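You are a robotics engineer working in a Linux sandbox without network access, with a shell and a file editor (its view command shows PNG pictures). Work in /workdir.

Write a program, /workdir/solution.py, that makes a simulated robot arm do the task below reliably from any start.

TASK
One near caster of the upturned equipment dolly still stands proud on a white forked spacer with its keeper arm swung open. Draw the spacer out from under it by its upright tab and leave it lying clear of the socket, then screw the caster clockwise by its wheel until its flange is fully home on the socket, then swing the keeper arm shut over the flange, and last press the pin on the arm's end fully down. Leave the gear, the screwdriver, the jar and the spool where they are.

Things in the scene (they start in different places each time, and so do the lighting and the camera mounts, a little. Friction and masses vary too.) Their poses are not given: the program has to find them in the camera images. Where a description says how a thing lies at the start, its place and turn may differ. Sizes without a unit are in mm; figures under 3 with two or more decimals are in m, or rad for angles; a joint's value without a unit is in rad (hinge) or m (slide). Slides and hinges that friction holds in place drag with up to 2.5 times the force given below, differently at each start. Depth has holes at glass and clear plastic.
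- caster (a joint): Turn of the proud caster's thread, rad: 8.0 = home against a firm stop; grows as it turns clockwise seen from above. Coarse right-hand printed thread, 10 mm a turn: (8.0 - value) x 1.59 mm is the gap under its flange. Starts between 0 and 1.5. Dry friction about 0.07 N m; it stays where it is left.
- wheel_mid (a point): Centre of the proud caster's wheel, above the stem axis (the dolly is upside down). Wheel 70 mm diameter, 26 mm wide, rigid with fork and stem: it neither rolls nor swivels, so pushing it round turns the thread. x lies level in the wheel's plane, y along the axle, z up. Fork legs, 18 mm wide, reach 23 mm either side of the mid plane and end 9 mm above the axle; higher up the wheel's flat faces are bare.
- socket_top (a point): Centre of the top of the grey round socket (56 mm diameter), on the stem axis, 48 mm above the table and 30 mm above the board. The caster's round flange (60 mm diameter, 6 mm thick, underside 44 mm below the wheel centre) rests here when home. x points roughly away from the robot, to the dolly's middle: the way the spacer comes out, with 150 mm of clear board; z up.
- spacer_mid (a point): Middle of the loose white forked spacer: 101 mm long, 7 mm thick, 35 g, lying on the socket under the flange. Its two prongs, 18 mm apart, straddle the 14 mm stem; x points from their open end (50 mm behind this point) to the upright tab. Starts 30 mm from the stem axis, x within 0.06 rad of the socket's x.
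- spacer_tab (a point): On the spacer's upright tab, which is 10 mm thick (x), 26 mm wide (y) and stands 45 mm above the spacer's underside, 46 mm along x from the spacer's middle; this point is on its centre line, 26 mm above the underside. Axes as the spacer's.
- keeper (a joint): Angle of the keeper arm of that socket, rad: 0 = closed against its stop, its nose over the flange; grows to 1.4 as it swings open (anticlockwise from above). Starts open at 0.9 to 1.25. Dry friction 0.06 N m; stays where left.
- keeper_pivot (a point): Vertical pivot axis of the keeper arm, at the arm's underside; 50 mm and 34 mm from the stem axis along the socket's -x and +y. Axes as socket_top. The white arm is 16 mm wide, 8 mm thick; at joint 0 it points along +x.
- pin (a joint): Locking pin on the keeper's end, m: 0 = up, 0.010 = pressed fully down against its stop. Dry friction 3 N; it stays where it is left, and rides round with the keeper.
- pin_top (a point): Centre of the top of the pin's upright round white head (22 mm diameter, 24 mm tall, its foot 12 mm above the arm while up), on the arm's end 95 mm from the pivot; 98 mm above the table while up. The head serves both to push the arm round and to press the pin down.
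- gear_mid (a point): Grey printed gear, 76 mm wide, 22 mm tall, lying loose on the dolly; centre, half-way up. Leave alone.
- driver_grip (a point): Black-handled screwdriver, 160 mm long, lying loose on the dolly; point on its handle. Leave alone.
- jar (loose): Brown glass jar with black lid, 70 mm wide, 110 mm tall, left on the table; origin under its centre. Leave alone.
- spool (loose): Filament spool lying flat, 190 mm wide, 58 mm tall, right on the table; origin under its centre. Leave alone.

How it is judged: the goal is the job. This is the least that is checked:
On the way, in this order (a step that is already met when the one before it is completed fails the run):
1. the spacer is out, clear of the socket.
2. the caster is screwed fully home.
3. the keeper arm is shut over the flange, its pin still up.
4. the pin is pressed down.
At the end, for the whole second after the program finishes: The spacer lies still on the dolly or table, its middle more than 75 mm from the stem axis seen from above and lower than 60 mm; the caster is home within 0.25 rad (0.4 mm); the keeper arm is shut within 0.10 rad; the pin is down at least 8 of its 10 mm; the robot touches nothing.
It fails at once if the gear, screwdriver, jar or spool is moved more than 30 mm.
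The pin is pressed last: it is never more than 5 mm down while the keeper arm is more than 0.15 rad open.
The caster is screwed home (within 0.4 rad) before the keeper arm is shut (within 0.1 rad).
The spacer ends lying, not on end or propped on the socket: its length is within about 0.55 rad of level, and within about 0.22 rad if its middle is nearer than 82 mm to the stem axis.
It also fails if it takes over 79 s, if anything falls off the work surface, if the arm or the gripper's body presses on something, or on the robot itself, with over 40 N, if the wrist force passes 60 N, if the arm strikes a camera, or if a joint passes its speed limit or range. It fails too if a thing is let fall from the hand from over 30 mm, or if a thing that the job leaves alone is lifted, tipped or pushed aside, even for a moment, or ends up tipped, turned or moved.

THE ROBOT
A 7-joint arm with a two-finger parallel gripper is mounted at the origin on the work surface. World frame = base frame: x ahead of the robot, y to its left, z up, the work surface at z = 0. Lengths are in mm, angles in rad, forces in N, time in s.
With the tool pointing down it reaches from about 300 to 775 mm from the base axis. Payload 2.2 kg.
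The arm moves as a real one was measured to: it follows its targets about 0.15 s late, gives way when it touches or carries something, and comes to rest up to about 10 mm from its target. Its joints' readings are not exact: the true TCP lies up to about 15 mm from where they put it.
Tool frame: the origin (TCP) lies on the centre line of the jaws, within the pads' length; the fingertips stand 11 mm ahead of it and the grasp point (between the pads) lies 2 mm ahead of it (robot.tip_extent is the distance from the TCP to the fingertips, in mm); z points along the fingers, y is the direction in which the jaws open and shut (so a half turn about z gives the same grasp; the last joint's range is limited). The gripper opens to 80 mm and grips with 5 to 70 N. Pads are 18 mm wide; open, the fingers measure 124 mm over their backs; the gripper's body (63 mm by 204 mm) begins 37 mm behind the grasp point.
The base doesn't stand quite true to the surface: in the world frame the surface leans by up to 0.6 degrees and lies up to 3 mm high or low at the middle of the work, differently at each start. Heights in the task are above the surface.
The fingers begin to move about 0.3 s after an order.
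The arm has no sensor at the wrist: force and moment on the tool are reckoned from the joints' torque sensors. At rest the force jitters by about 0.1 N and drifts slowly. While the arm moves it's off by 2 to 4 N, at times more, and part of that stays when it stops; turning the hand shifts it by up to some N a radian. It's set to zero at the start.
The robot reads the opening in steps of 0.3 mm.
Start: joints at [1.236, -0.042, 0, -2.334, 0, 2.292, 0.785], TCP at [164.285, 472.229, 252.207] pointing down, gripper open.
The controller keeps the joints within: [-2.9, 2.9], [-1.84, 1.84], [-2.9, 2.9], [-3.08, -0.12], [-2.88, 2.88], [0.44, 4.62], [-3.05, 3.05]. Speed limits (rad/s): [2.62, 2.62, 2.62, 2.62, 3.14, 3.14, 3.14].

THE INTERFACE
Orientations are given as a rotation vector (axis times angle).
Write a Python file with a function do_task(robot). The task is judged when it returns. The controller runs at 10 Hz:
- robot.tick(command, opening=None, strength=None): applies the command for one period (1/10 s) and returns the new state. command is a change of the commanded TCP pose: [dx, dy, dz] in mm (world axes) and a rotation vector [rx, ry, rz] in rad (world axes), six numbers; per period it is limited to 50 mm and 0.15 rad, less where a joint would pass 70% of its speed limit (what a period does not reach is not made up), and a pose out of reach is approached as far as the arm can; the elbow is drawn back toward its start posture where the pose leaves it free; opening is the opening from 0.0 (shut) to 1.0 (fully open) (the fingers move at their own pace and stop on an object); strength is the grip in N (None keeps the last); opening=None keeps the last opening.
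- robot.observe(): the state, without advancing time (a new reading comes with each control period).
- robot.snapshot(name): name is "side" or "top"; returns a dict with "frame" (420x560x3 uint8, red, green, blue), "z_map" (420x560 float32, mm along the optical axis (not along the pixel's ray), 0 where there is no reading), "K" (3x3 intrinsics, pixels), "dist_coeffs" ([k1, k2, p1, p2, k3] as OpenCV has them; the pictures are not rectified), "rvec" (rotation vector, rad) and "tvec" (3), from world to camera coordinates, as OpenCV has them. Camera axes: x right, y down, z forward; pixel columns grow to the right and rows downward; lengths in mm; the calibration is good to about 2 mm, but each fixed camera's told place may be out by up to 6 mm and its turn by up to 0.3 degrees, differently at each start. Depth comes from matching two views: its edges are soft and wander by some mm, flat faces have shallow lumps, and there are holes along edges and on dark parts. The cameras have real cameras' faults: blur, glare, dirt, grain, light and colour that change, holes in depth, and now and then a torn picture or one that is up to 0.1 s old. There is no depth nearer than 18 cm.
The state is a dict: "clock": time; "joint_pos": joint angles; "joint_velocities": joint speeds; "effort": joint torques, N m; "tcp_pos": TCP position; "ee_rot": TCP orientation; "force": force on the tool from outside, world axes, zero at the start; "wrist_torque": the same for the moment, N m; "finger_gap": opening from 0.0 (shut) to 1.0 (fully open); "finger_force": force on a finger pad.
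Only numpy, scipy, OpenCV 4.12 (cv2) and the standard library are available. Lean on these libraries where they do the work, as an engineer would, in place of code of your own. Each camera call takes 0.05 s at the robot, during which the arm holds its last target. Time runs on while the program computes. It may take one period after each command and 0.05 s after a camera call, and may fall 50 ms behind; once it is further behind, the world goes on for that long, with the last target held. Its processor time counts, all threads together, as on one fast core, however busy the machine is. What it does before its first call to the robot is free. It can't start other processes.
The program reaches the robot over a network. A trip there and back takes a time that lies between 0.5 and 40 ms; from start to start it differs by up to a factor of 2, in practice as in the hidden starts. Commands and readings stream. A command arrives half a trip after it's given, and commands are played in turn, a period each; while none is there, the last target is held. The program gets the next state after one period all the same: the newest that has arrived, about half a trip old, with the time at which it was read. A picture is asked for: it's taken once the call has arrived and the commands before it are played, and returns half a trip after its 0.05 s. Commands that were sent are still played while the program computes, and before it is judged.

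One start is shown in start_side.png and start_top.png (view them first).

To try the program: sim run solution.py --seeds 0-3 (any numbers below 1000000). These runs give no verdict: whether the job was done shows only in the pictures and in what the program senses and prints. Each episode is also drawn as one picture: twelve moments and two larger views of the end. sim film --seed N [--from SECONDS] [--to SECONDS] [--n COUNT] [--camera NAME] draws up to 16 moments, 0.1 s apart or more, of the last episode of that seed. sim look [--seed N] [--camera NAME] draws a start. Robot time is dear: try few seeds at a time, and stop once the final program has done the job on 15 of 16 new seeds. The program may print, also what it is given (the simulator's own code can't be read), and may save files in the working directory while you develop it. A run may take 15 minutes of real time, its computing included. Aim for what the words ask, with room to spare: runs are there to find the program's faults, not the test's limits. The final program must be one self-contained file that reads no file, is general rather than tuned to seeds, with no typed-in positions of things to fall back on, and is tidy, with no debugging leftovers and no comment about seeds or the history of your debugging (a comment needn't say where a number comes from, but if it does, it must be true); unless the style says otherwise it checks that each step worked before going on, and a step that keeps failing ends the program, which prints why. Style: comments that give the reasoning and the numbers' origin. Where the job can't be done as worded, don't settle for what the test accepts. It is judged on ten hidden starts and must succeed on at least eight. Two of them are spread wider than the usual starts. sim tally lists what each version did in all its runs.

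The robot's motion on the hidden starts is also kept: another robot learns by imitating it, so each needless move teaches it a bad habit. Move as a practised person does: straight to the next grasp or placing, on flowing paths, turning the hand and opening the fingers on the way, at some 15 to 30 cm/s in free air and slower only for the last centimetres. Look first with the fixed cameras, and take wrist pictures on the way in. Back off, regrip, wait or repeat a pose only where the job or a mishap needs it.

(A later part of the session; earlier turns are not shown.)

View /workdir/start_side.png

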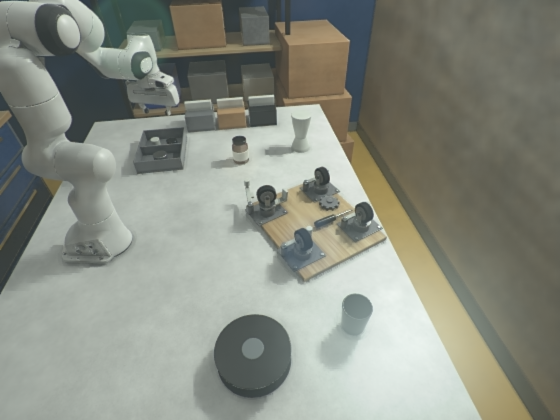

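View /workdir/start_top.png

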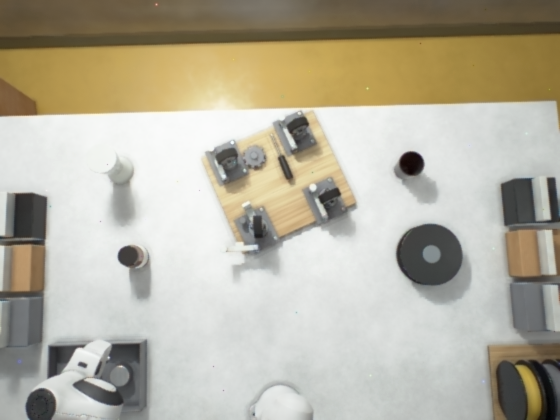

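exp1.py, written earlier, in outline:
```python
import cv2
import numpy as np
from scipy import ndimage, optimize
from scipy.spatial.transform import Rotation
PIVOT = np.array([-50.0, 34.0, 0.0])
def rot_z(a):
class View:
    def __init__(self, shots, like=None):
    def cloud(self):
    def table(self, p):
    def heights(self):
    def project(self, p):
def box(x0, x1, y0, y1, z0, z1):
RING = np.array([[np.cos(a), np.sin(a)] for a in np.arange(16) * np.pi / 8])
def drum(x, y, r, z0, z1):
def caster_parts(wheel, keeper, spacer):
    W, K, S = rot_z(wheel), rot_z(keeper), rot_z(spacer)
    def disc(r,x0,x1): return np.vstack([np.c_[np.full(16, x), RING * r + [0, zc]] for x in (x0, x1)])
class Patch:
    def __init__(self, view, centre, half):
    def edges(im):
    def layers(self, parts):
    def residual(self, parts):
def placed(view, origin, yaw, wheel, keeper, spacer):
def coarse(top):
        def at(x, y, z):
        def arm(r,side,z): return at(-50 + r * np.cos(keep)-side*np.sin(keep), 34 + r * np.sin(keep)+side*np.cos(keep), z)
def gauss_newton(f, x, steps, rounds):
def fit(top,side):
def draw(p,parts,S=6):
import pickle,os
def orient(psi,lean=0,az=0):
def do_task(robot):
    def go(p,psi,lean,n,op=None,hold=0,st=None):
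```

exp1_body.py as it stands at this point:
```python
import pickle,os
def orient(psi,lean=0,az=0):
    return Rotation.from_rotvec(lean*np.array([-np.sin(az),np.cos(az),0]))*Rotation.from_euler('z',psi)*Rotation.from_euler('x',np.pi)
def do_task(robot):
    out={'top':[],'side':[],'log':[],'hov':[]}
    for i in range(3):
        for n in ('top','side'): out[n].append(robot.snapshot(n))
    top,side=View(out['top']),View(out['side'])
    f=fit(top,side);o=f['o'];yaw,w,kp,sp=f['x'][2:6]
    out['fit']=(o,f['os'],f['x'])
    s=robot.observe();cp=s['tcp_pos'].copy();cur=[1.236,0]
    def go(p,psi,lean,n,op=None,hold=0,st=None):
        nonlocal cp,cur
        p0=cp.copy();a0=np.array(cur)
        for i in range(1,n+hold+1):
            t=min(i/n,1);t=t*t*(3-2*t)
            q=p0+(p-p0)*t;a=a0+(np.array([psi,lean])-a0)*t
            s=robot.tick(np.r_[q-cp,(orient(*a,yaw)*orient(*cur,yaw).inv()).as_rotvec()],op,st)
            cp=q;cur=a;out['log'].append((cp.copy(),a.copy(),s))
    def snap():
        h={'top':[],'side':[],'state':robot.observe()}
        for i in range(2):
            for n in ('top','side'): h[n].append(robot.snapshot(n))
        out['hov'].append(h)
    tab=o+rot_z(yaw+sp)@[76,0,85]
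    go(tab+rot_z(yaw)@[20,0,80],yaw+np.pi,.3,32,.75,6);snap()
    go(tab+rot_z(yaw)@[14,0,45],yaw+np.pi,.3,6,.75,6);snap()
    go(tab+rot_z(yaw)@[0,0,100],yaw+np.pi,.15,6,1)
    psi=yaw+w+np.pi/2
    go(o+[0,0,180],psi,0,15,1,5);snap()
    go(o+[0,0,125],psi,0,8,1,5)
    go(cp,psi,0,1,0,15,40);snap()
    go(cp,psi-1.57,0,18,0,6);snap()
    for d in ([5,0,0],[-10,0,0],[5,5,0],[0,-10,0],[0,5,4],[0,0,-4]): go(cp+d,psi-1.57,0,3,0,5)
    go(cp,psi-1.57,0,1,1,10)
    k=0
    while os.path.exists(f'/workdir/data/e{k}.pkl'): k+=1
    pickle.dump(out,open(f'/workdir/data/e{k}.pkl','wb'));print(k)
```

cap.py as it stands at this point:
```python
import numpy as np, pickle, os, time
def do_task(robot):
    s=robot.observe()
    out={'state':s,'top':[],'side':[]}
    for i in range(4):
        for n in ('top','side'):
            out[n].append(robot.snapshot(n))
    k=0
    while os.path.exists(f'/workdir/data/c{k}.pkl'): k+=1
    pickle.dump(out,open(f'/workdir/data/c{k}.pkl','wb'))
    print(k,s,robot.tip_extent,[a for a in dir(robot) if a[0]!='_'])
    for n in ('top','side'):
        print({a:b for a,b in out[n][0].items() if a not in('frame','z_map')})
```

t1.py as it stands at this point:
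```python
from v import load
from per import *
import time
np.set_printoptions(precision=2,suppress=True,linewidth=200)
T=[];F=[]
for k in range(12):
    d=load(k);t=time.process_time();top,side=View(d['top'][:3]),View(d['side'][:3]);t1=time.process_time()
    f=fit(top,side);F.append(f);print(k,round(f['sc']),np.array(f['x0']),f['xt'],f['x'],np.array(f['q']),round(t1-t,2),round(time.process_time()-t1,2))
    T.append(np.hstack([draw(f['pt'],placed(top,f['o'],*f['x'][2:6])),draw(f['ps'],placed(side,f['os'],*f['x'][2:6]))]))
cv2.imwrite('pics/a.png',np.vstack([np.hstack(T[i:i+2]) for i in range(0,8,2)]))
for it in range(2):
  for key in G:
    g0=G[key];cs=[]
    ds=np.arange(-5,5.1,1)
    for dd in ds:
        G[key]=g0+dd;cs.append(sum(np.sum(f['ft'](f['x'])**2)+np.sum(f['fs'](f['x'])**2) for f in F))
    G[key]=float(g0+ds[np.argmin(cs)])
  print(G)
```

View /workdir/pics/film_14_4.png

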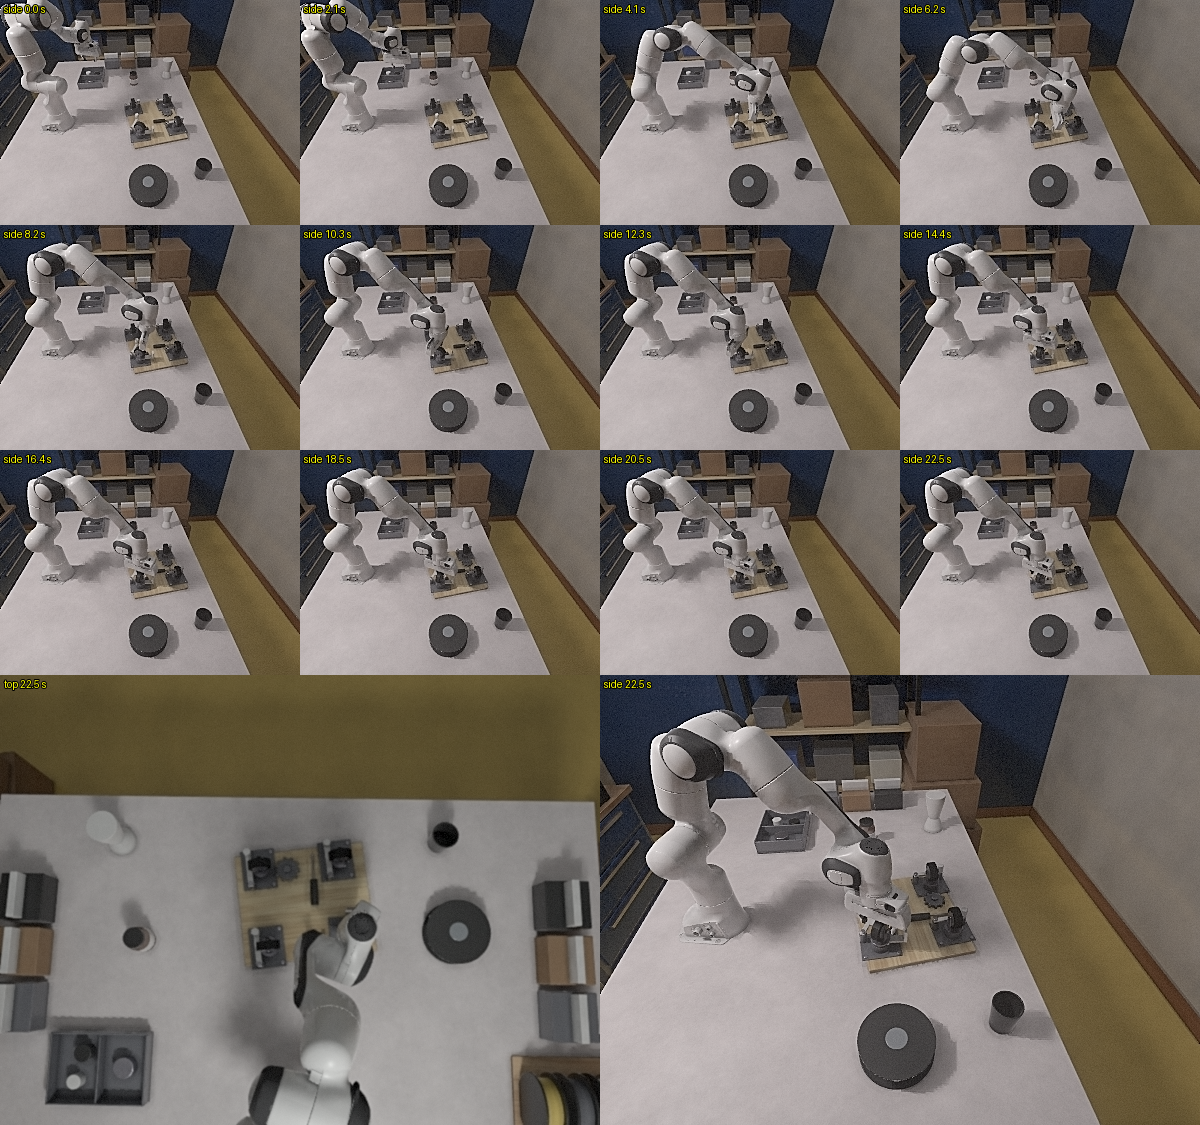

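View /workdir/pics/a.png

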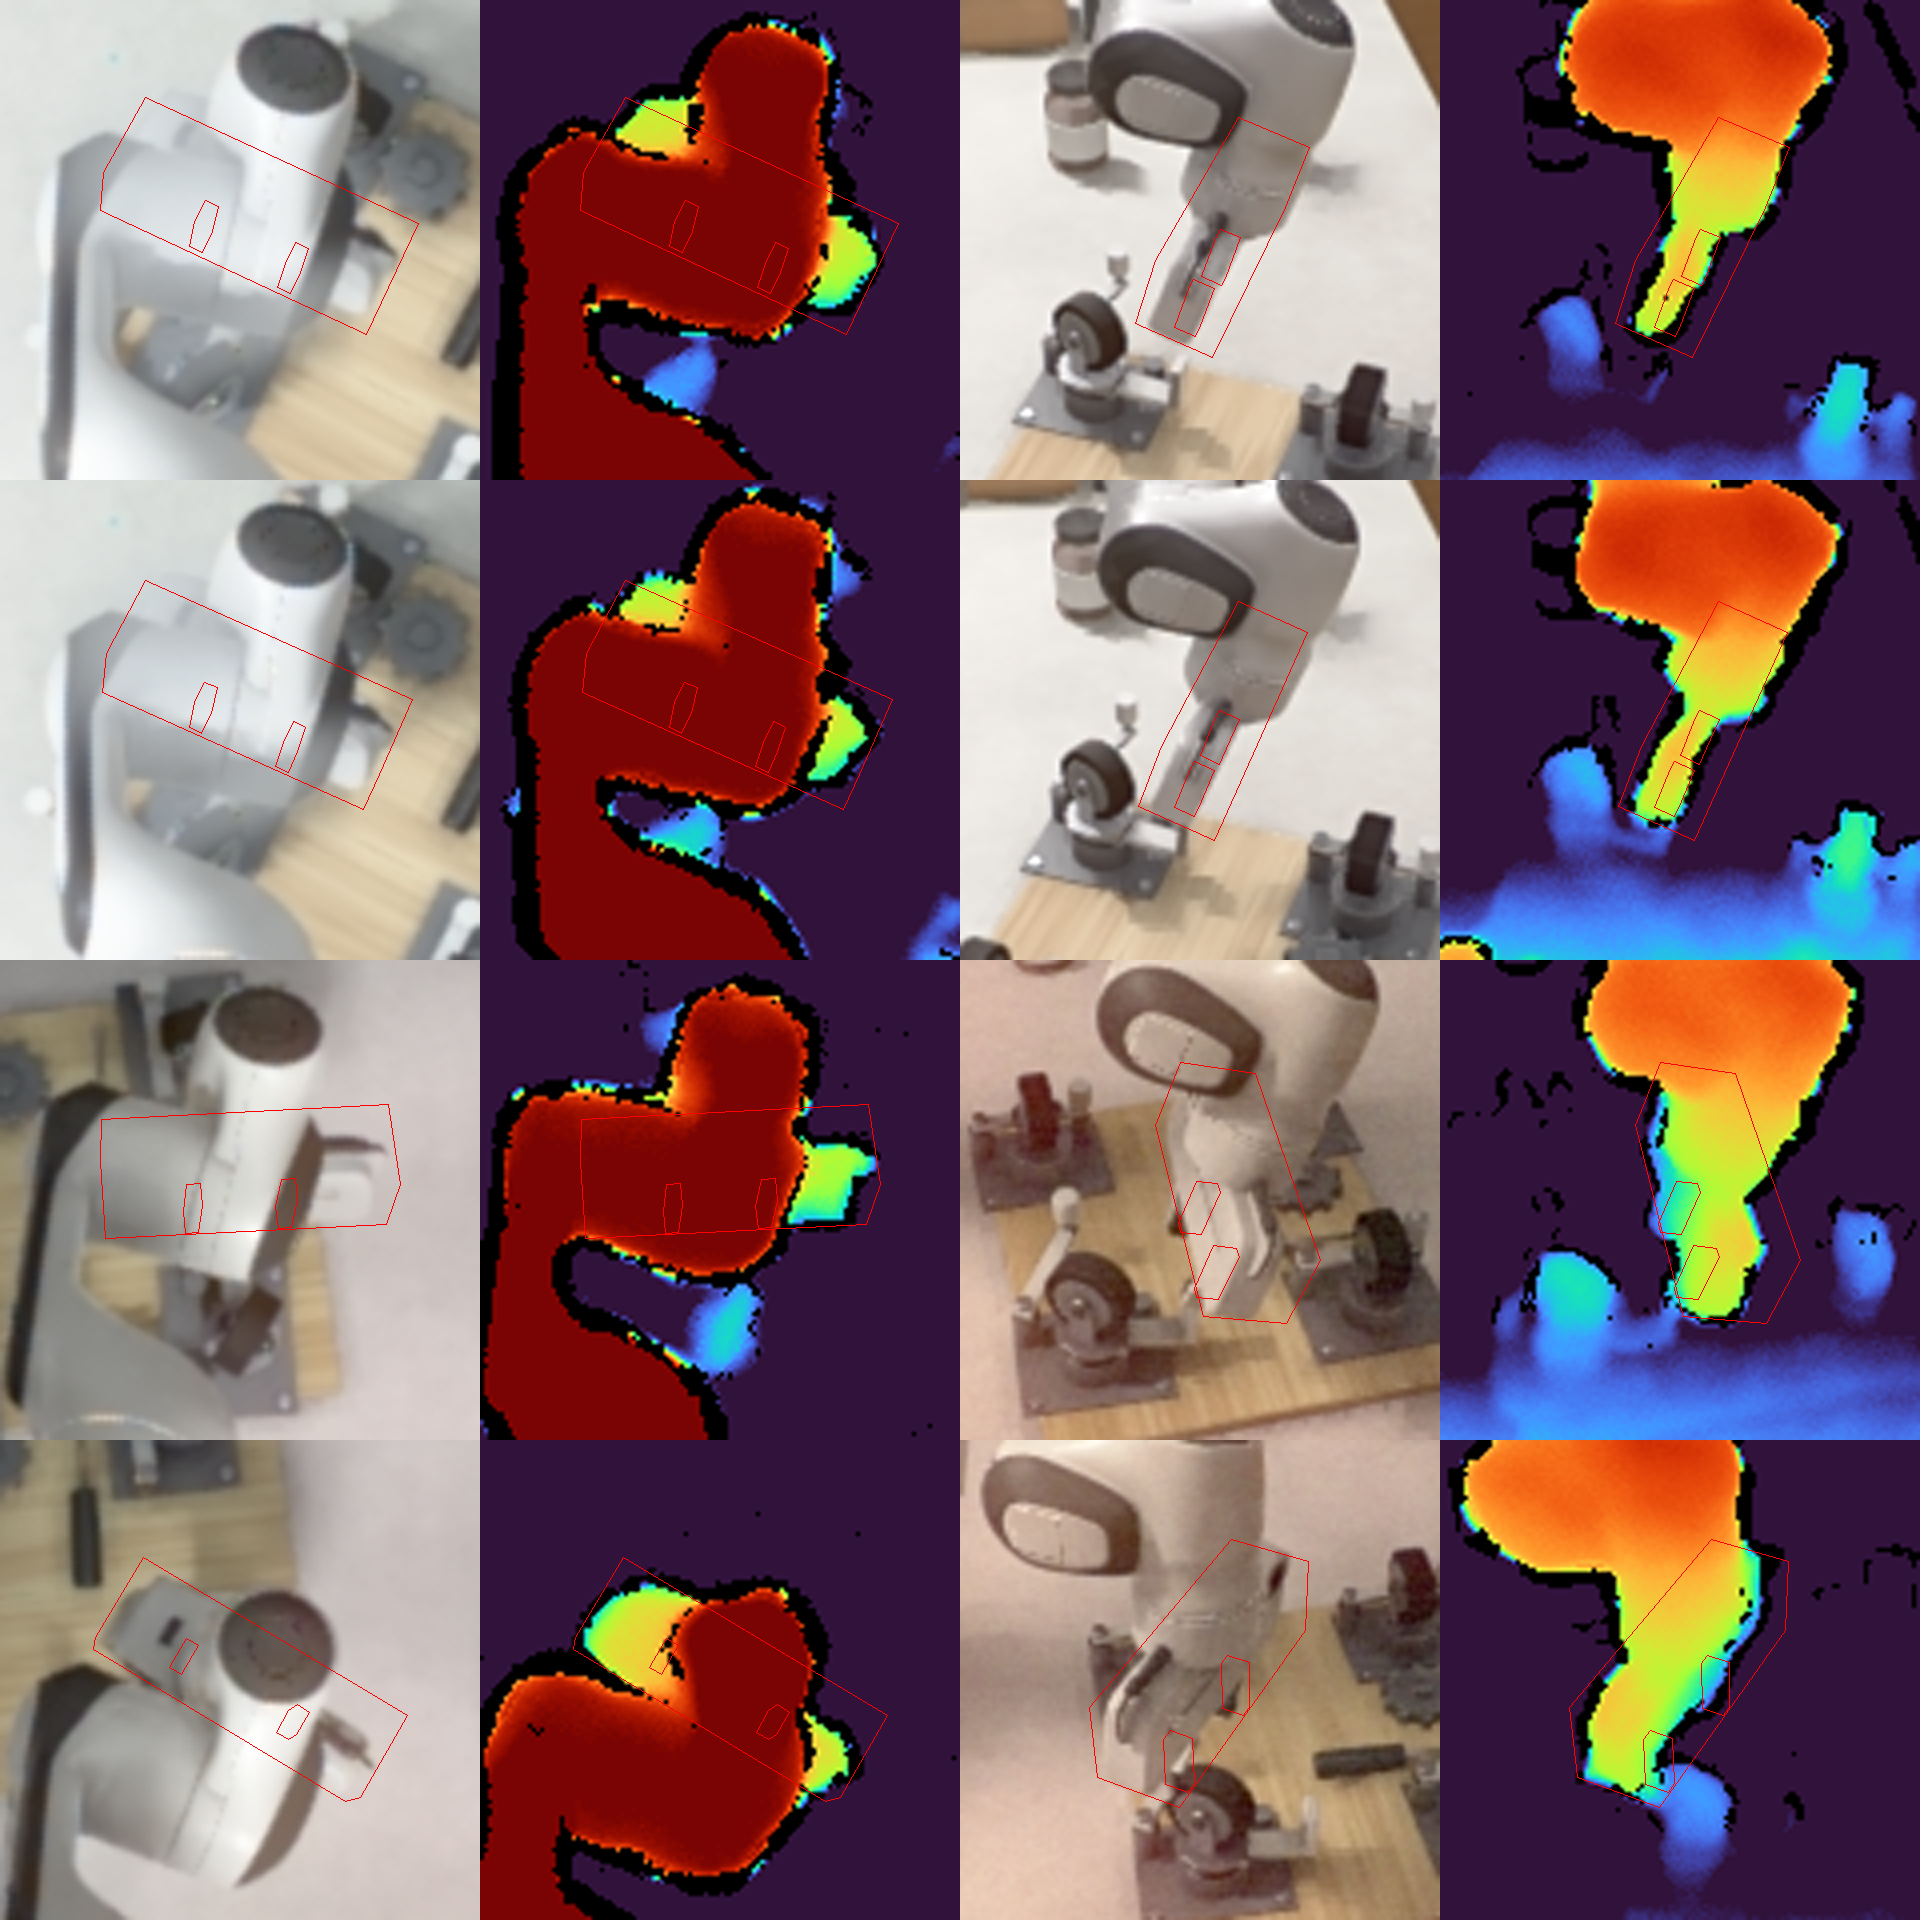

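```bash
cd /workdir; cat > t2.py <<'E'
import pickle,numpy as np
from exp1 import *
np.set_printoptions(precision=2,suppress=True,linewidth=220)
def cap(V,s,L,r,free=False):
    Rt=Rotation.from_rotvec(s['ee_rot']).as_matrix();c=s['tcp_pos']-L*Rt[:,2]
    p=Patch(V,c,26)
    ray=(c-V.eye);ray/=np.linalg.norm(ray)
    a=np.cross(ray,[0,1,1]);a/=np.linalg.norm(a);B=np.stack([a,np.cross(a,ray)])
    parts=lambda x:[drum(0,0,r+x[2],0,3+x[3])@Rt.T+c+x[:2]@B]
    g=p.data.mean(1)
    x=min(([i,j,0,0] for i in range(-24,25,4) for j in range(-24,25,4)),key=lambda x:p.edges(p.layers(parts(np.array(x)))[0]).ravel()@g)
    x,res=gauss_newton(lambda x:p.residual(parts(x)),x,[.5,.5,.5,.5],10)
    uv=V.project(c+x[:2]@B);u,v=np.rint(uv).astype(int);z=V.z[v-4:v+5,u-4:u+5];z=np.median(z[z>0])
    P=V.eye+V.rays[v,u]*z
    return x,x[:2]@B,(P-s['tcp_pos'])@Rt,draw(p,parts(x)),B,1-res@res/np.sum(p.data**2)
T=[]
S=[]
for k in range(2):
    d=pickle.load(open(f'data/e{k}.pkl','rb'))
    S+=[(h,h['state']) for h in d['hov']]
for k in range(12):
    d=pickle.load(open(f'data/c{k}.pkl','rb'));S.append((d,d['state']))
for i,(h,s) in enumerate(S):
    try:
        a=cap(View(h['top']),s,265,34);b=cap(View(h['side']),s,265,34)
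    except Exception as e: print(e);continue
    B=np.vstack([a[4],b[4]]);dd=np.linalg.lstsq(B,np.r_[a[0][:2],b[0][:2]],rcond=None)[0]
    print(i,a[0][2:],a[1],a[2],round(a[5],2),'|',b[0][2:],b[1],b[2],round(b[5],2),'|',dd)
    if i<10:T.append(np.vstack([a[3],b[3]]))
cv2.imwrite('pics/a.png',np.vstack([np.hstack(T[:5]),np.hstack(T[5:])]))
for k in range(2):
    d=pickle.load(open(f'data/e{k}.pkl','rb'));print(d['fit'])
    L=[s for _,_,s in d['log'] if s['finger_force']>20][:35]
    print(np.array([s['effort'][6] for s in L]));print(np.array([s['wrist_torque'][2] for s in L]))
    ps=np.unwrap([np.arctan2(*Rotation.from_rotvec(s['ee_rot']).as_matrix()[1::-1,0]) for s in L]);P=np.array([s['tcp_pos'][:2] for s in L])
    A=np.c_[np.ones(len(ps)),np.exp(1j*ps)];z=P[:,0]+1j*P[:,1];c=np.linalg.lstsq(A,z,rcond=None)[0];print(c,np.abs(A@c-z).max())
E
python3 t2.py
```

View /workdir/pics/a.png

```text
0 [-1.25 -3.79] [8.34 0.37 1.87] [  -3.21    4.42 -276.32] 0.3 | [ 2.09 -3.03] [10.72 -0.14  4.26] [  -9.13    3.4  -274.02] 0.05 | [9.37 0.22 3.84]
1 [-0.97 -0.48] [12.13 -1.16  2.64] [  -5.99    2.59 -277.13] 0.2 | [ 2.34 -3.71] [10.23 -0.17  3.72] [  -7.69   -2.98 -274.65] 0.05 | [10.88 -1.09  4.36]
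2 [ 0.06 -2.06] [6.64 2.05 0.76] [  -1.63    6.14 -279.29] 0.34 | [-0.15 -3.14] [-2.64  2.68  5.88] [  -9.93  -11.45 -278.24] 0.03 | [1.68 1.59 6.77]
3 [-0.04 -1.15] [5.95 2.04 0.63] [  -1.88    4.26 -279.65] 0.35 | [ 3.13 -3.07] [8.49 4.21 9.03] [   3.96   12.36 -272.12] 0.05 | [ 6.79  1.4  10.28]
4 [-0.4   1.22] [5.25 2.67 0.64] [   4.21    0.1  -279.16] 0.27 | [0.99 0.03] [ 8.18  4.87 10.42] [  11.37    0.81 -274.24] 0.04 | [ 6.2   1.9  11.73]
5 [-0.27 -3.06] [5.3  0.92 1.19] [  -4.12   -0.08 -269.4 ] 0.24 | [ 7.66 -3.4 ] [13.05 -0.92  3.59] [  -9.54   -2.94 -273.26] 0.08 | [9.35 0.54 1.88]
6 [-0.48 -3.08] [4.42 1.34 0.9 ] [  -3.27    1.06 -268.37] 0.21 | [ 1.5  -2.73] [7.19 0.56 3.4 ] [  -2.56   -4.8  -273.54] 0.07 | [5.74 1.34 2.56]
7 [ 0.2  -9.55] [-1.13  1.67 -0.31] [   3.04    1.37 -275.85] 0.41 | [-2.79  2.29] [-2.91  4.64  7.54] [   0.58   -6.52 -278.66] 0.1 | [-2.5   2.74  8.74]
8 [0. 0.] [-3.96  0.4  -0.4 ] [   6.04   -1.14 -276.96] 0.3 | [-1.82  1.88] [-3.31  4.72  6.91] [  -0.14   -7.08 -277.83] 0.09 | [-4.07  1.5   9.01]
9 [  0.17 -18.67] [-3.08  3.77 -0.7 ] [   1.77   -5.37 -273.7 ] 0.42 | [-1.21  1.85] [-3.14  4.68  6.84] [  -6.8    -0.04 -278.89] 0.09 | [-3.47  4.59  6.87]
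index -1 is out of bounds for axis 0 with size 0
matmul: Input operand 1 has a mismatch in its core dimension 0, with gufunc signature (n?,k),(k,m?)->(n?,m?) (size 2496 is different from 2704)
12 [-0.29 -3.4 ] [-1.22  4.55  2.58] [  -3.13    4.77 -283.86] 0.2 | [2.7  5.57] [12.22  6.47 15.83] [ 973.9  -564.57  -31.6 ] 0.03 | [ 8.47 -2.99 18.74]
13 [ 0.22 -5.  ] [3.29 7.18 2.73] [   2.33    5.03 -281.12] 0.12 | [13.37  1.85] [-2.65  6.62 26.95] [ 905.59 -568.19  -39.87] 0.02 | [ 5.16 -6.76 30.11]
14 [-0.15 -3.71] [-0.01  7.04  3.56] [   3.53   -0.16 -276.65] 0.23 | [10.64 -3.46] [-4.47  4.11 19.54] [ 865.74 -568.69  -36.46] 0.06 | [ 0.67 -2.22 20.94]
matmul: Input operand 1 has a mismatch in its core dimension 0, with gufunc signature (n?,k),(k,m?)->(n?,m?) (size 2548 is different from 2704)
matmul: Input operand 1 has a mismatch in its core dimension 0, with gufunc signature (n?,k),(k,m?)->(n?,m?) (size 2392 is different from 2704)
index -1 is out of bounds for axis 0 with size 0
18 [0. 0.] [-3.91 -0.58  0.58] [  -5.38    0.02 -275.76] 0.12 | [-0.59 -0.03] [11.73  7.07 18.14] [ 920.64 -533.78  -42.06] 0.06 | [  8.53 -11.9   23.51]
matmul: Input operand 1 has a mismatch in its core dimension 0, with gufunc signature (n?,k),(k,m?)->(n?,m?) (size 2080 is different from 2704)
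20 [-0.41 -2.56] [-0.44  7.76  4.05] [   3.37    0.82 -278.87] 0.23 | [0.68 6.4 ] [-12.17   7.    36.8 ] [ 908.45 -615.75  -46.73] 0.05 | [  1.2  -11.87  40.99]
21 [-0.12 -2.97] [-8.22  5.85  4.82] [  -1.26   -5.86 -281.12] 0.2 | [ 0.72 -2.62] [ 6.68  7.23 20.62] [  54.26  -26.72 -270.67] 0.04 | [ 2.57 -2.8  23.85]
(array([506.23,  31.32,   0.17]), array([498.87,  29.42,   1.12]), array([ 3.96,  2.79, -0.44,  1.04,  1.25,  0.01, -3.41,  1.25]))
[0.37 0.33 0.37 0.39 0.4  0.38 0.39 0.37 0.43 0.46 0.62 0.69 0.59 0.59 0.76 0.57 0.65 0.73 0.67 0.6  0.48 0.57 0.53 0.48 0.45 0.38 0.36 0.45 0.4  0.43 0.44 0.43 0.47 0.48 0.48]
[-0.03  0.04  0.03  0.05  0.07  0.06  0.07  0.04  0.03 -0.    0.14  0.19  0.06  0.07  0.26  0.07  0.14  0.24  0.2   0.15  0.04  0.16  0.13  0.1   0.11  0.07  0.02  0.1   0.02  0.03  0.04  0.03  0.08  0.09  0.08]
[508.59+27.69j   7.72 +1.48j] 0.5019341505570364
(array([ 508.91, -167.17,    0.08]), array([ 506.98, -169.37,   -2.61]), array([-0.67, -0.77,  0.06,  0.96,  1.09, -0.  , -2.56, -4.04]))
[0.27 0.3  0.3  0.29 0.34 0.33 0.36 0.42 0.47 0.51 0.62 0.65 0.69 0.68 0.73 0.77 0.87 0.76 0.78 0.85 0.76 0.8  0.79 0.74 0.68 0.71 0.76 0.76 0.75 0.8  0.79 0.77 0.77 0.73 0.68]
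[ 0.03 -0.03 -0.01 -0.03  0.01 -0.01  0.02  0.04  0.03  0.02  0.08  0.09  0.15  0.14  0.18  0.22  0.33  0.25  0.27  0.36  0.3   0.38  0.41  0.41  0.38  0.41  0.41  0.39  0.37  0.4   0.38  0.37  0.37  0.34  0.3 ]
[517.62-174.47j  16.    -0.21j] 0.49489382304645885
```

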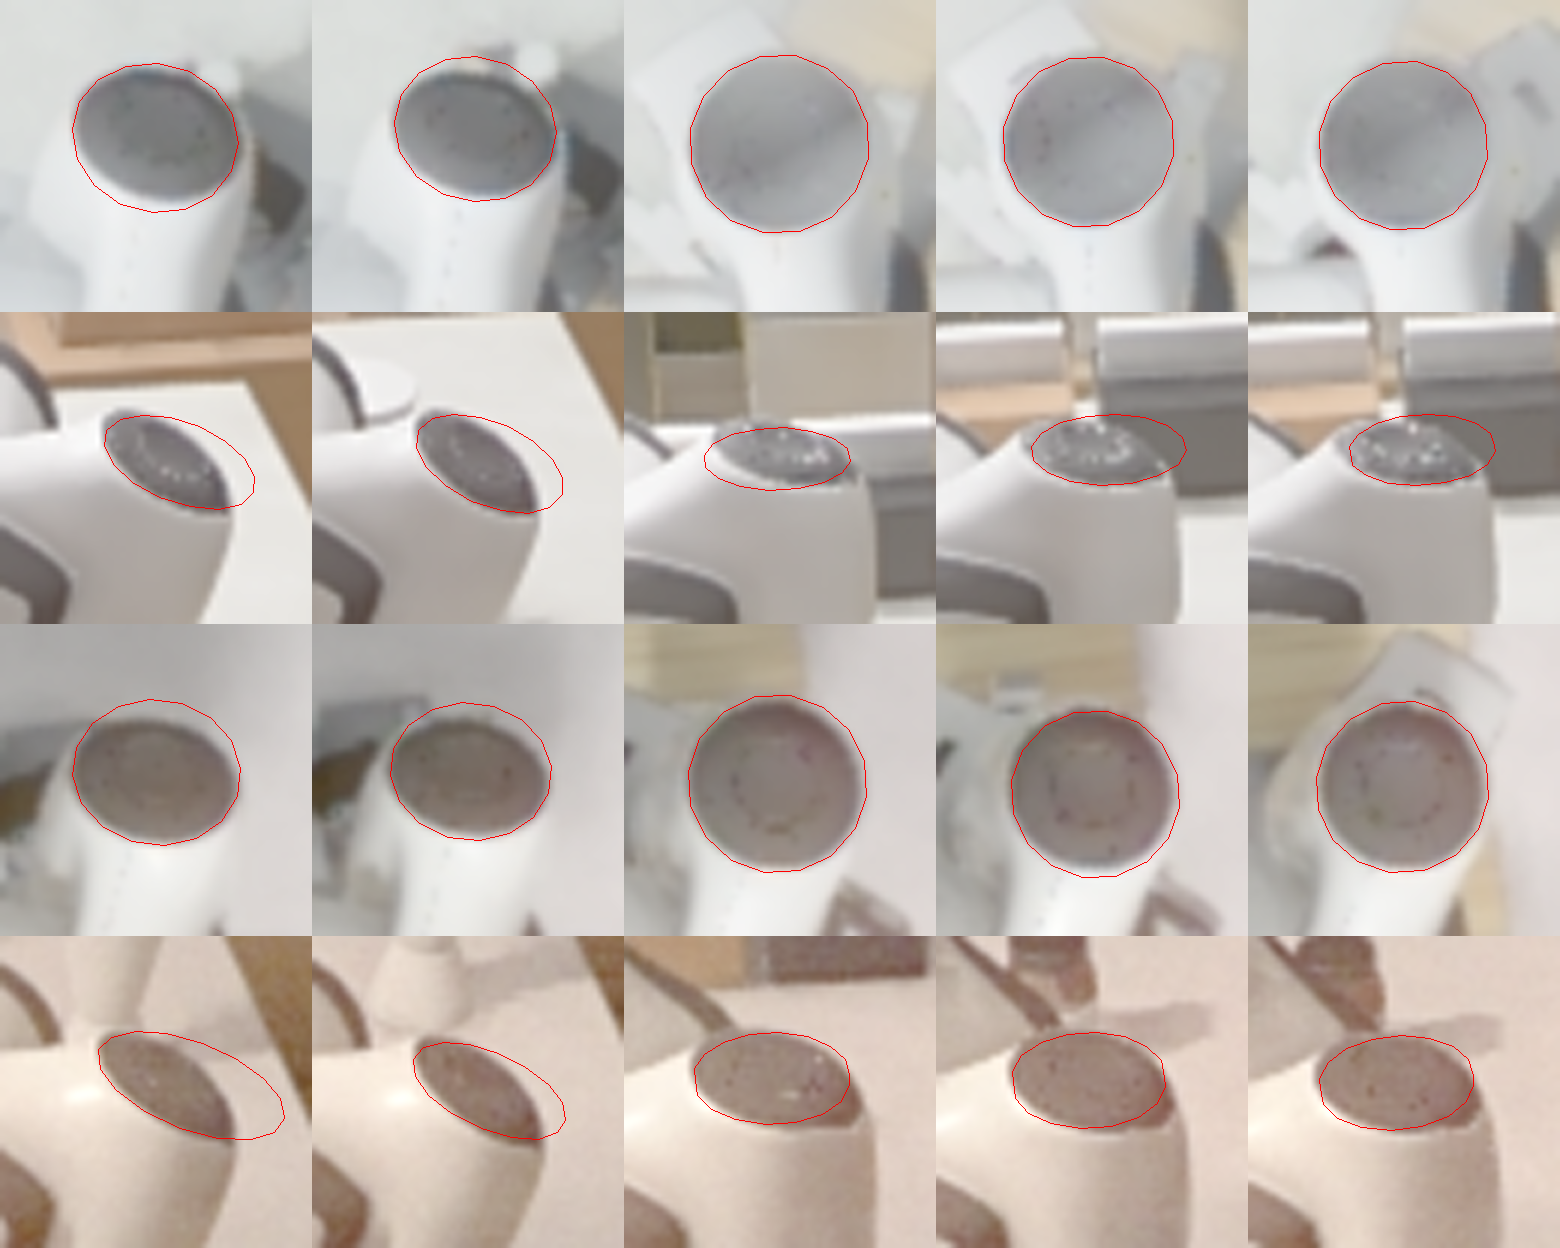

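```bash
cd /workdir; cat > t3.py <<'E'
import pickle,numpy as np
from exp1 import *
np.set_printoptions(precision=2,suppress=True,linewidth=220)
def parts_(s,x,g):
    Rt=Rotation.from_rotvec(s['ee_rot']).as_matrix()@rot_z(np.pi/4-s['joint_pos'][6])@np.diag([1,-1,-1])
    r,t,dome,ty=g
    Ry=Rotation.from_rotvec([ty,t,0]).as_matrix()
    cap=np.vstack([drum(0,0,r,0,0),drum(0,0,r*.5,dome,dome)])@Ry.T+[6,0,272]
    body=np.vstack([drum(0,0,r+1,-1,-1)@Ry.T+[6,0,272],drum(0,0,43,235,200)])
    return [p@Rt.T+s['tcp_pos']+x for p in(body,cap)]
D=[]
for k in range(2):
    d=pickle.load(open(f'data/e{k}.pkl','rb'))
    for h in d['hov']:
        s=h['state'];c=parts_(s,0,[34,.25,3,0])[1].mean(0)
        D.append((s,[Patch(View(h[n]),c,24) for n in('top','side')]))
g=np.array([34,.25,3,0]);X=np.zeros((10,2,3));X[:5]+=[3,2,2]
for it in range(3):
    for i,(s,ps) in enumerate(D):
        for j,p in enumerate(ps):
            ray=s['tcp_pos']+[0,0,272]-p.view.eye;ray/=np.linalg.norm(ray)
            a=np.cross(ray,[0,1,1]);a/=np.linalg.norm(a);B=np.stack([a,np.cross(a,ray)])
            f=lambda x:p.residual(parts_(s,np.array(x)@B,g))
            x=min(([a,b] for a in range(-15,16,3) for b in range(-15,16,3)),key=lambda x:np.sum(f(x)**2))
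            X[i,j]=gauss_newton(f,x,[.5,.5],6)[0]@B
    g,_=gauss_newton(lambda g:np.concatenate([p.residual(parts_(s,X[i,j],g)) for i,(s,ps) in enumerate(D) for j,p in enumerate(ps)]),g,[.3,.01,.5,.01],6);print(g)
print(X.reshape(10,6))
T=[np.vstack([draw(p,parts_(s,X[i,j],g)) for j,p in enumerate(ps)]) for i,(s,ps) in enumerate(D)]
cv2.imwrite('pics/a.png',np.vstack([np.hstack(T[:5]),np.hstack(T[5:])]))
E
python3 t3.py; sed -i 's/range(0,8,2)/(4,8,10)/; s#pics/a.png#pics/b.png#' t1.py; OMP_NUM_THREADS=1 python3 t1.py
```

View /workdir/pics/a.png

View /workdir/pics/b.png

```text
[34.18  0.23  3.   -0.01]
[34.2   0.22  3.   -0.01]
[34.2   0.22  3.   -0.01]
[[ 2.01  0.99  0.37 -3.21  0.43  0.02]
 [ 1.83  1.1   0.33 -3.59  0.52  0.16]
 [-0.35  1.61  0.09 -3.94  0.83  1.65]
 [-0.94  1.2   0.01 -7.29  1.41  2.5 ]
 [-1.16  1.44  0.   -7.22  1.27  2.04]
 [-5.75  3.89 -1.47 -4.81  0.19 -0.83]
 [-5.92  4.14 -1.43 -5.5   0.5  -0.35]
 [-7.63  4.65 -1.28 -7.27  0.4   0.47]
 [-8.25  4.88 -1.26 -7.79  0.39  0.49]
 [-8.37  5.34 -1.45 -7.98  0.56  0.4 ]]
0 287 [-0.47  1.05  1.31] [ 4.73  3.42 -0.41  1.01  1.22 -0.04] [ 3.96  2.79 -0.44  1.04  1.25  0.01 -3.41  1.25] [0.38 0.5 ] 0.12 0.82
1 293 [0.67 0.8  1.07] [-3.56  3.4   0.65  0.62  1.07  0.04] [-3.53  3.48  0.64  0.63  1.09  0.04  4.43 -7.8 ] [0.54 0.23] 0.12 0.77
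2 296 [-0.35  0.62  0.98] [ 0.18 -2.32 -0.4   0.84  1.07  0.06] [-0.15 -2.5  -0.41  0.77  1.09  0.08  1.85 -4.12] [0.44 0.38] 0.22 1.02
3 258 [-0.08  0.3   1.1 ] [ 3.62  3.46 -0.03  0.29  1.05 -0.01] [ 3.91  3.9  -0.03  0.24  1.06 -0.03  4.05  4.98] [0.43 0.4 ] 0.22 0.73
4 311 [0.1  0.97 1.07] [-0.81 -0.73  0.07  0.95  1.07 -0.01] [-0.67 -0.77  0.06  0.96  1.09 -0.   -2.56 -4.04] [0.47 0.35] 0.21 0.84
5 327 [0.1  1.64 1.04] [-0.77  1.83  0.17  1.7   0.93 -0.07] [-0.74  0.98  0.16  1.75  0.95 -0.03 -4.12  2.31] [0.52 0.29] 0.22 1.07
6 279 [-0.35  1.    0.95] [ 2.4   0.29 -0.28  0.89  0.9   0.01] [ 2.63  0.04 -0.28  0.86  0.95  0.03  8.56  5.34] [0.45 0.34] 0.24 0.82
7 303 [-0.02  1.65  1.13] [ 1.63  1.63  0.07  1.42  1.02 -0.08] [ 1.79  1.63  0.07  1.42  1.02 -0.08  2.26 -1.21] [0.44 0.39] 0.23 0.96
8 317 [0.07 0.73 0.92] [3.45 1.91 0.02 0.95 1.07 0.01] [ 4.04  2.06  0.03  0.89  1.09 -0.01 -2.1   4.49] [0.34 0.32] 0.24 0.75
9 328 [-0.02  0.83  1.16] [-0.37  2.59  0.01  0.77  1.03  0.01] [ -0.1    2.69   0.     0.74   1.08   0.01 -11.26   0.57] [0.44 0.32] 0.21 0.87
10 339 [0.04 1.6  1.04] [-1.74 -4.    0.09  1.71  0.98  0.  ] [-1.52 -4.93  0.07  1.22  1.02  0.04 -6.21  1.77] [0.44 0.38] 0.21 1.19
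11 192 [-0.26  0.38  0.95] [ 3.92  5.45 -0.2   0.41  0.94 -0.04] [ 4.02  5.29 -0.22  0.4   0.97 -0.03 11.82  3.18] [0.5  0.27] 0.25 0.89
{'px0': -62.0, 'px1': 63.0, 'py0': -45.0, 'py1': 61.0, 'pz': 22.0, 'sw': 12.0, 'arm0': -6.0, 'postr': 10.0, 'nose': 49.0, 'pr': 9.0, 'pt': 39.0}
{'px0': -62.0, 'px1': 63.0, 'py0': -45.0, 'py1': 61.0, 'pz': 23.0, 'sw': 12.0, 'arm0': -6.0, 'postr': 10.0, 'nose': 49.0, 'pr': 9.0, 'pt': 38.0}
```

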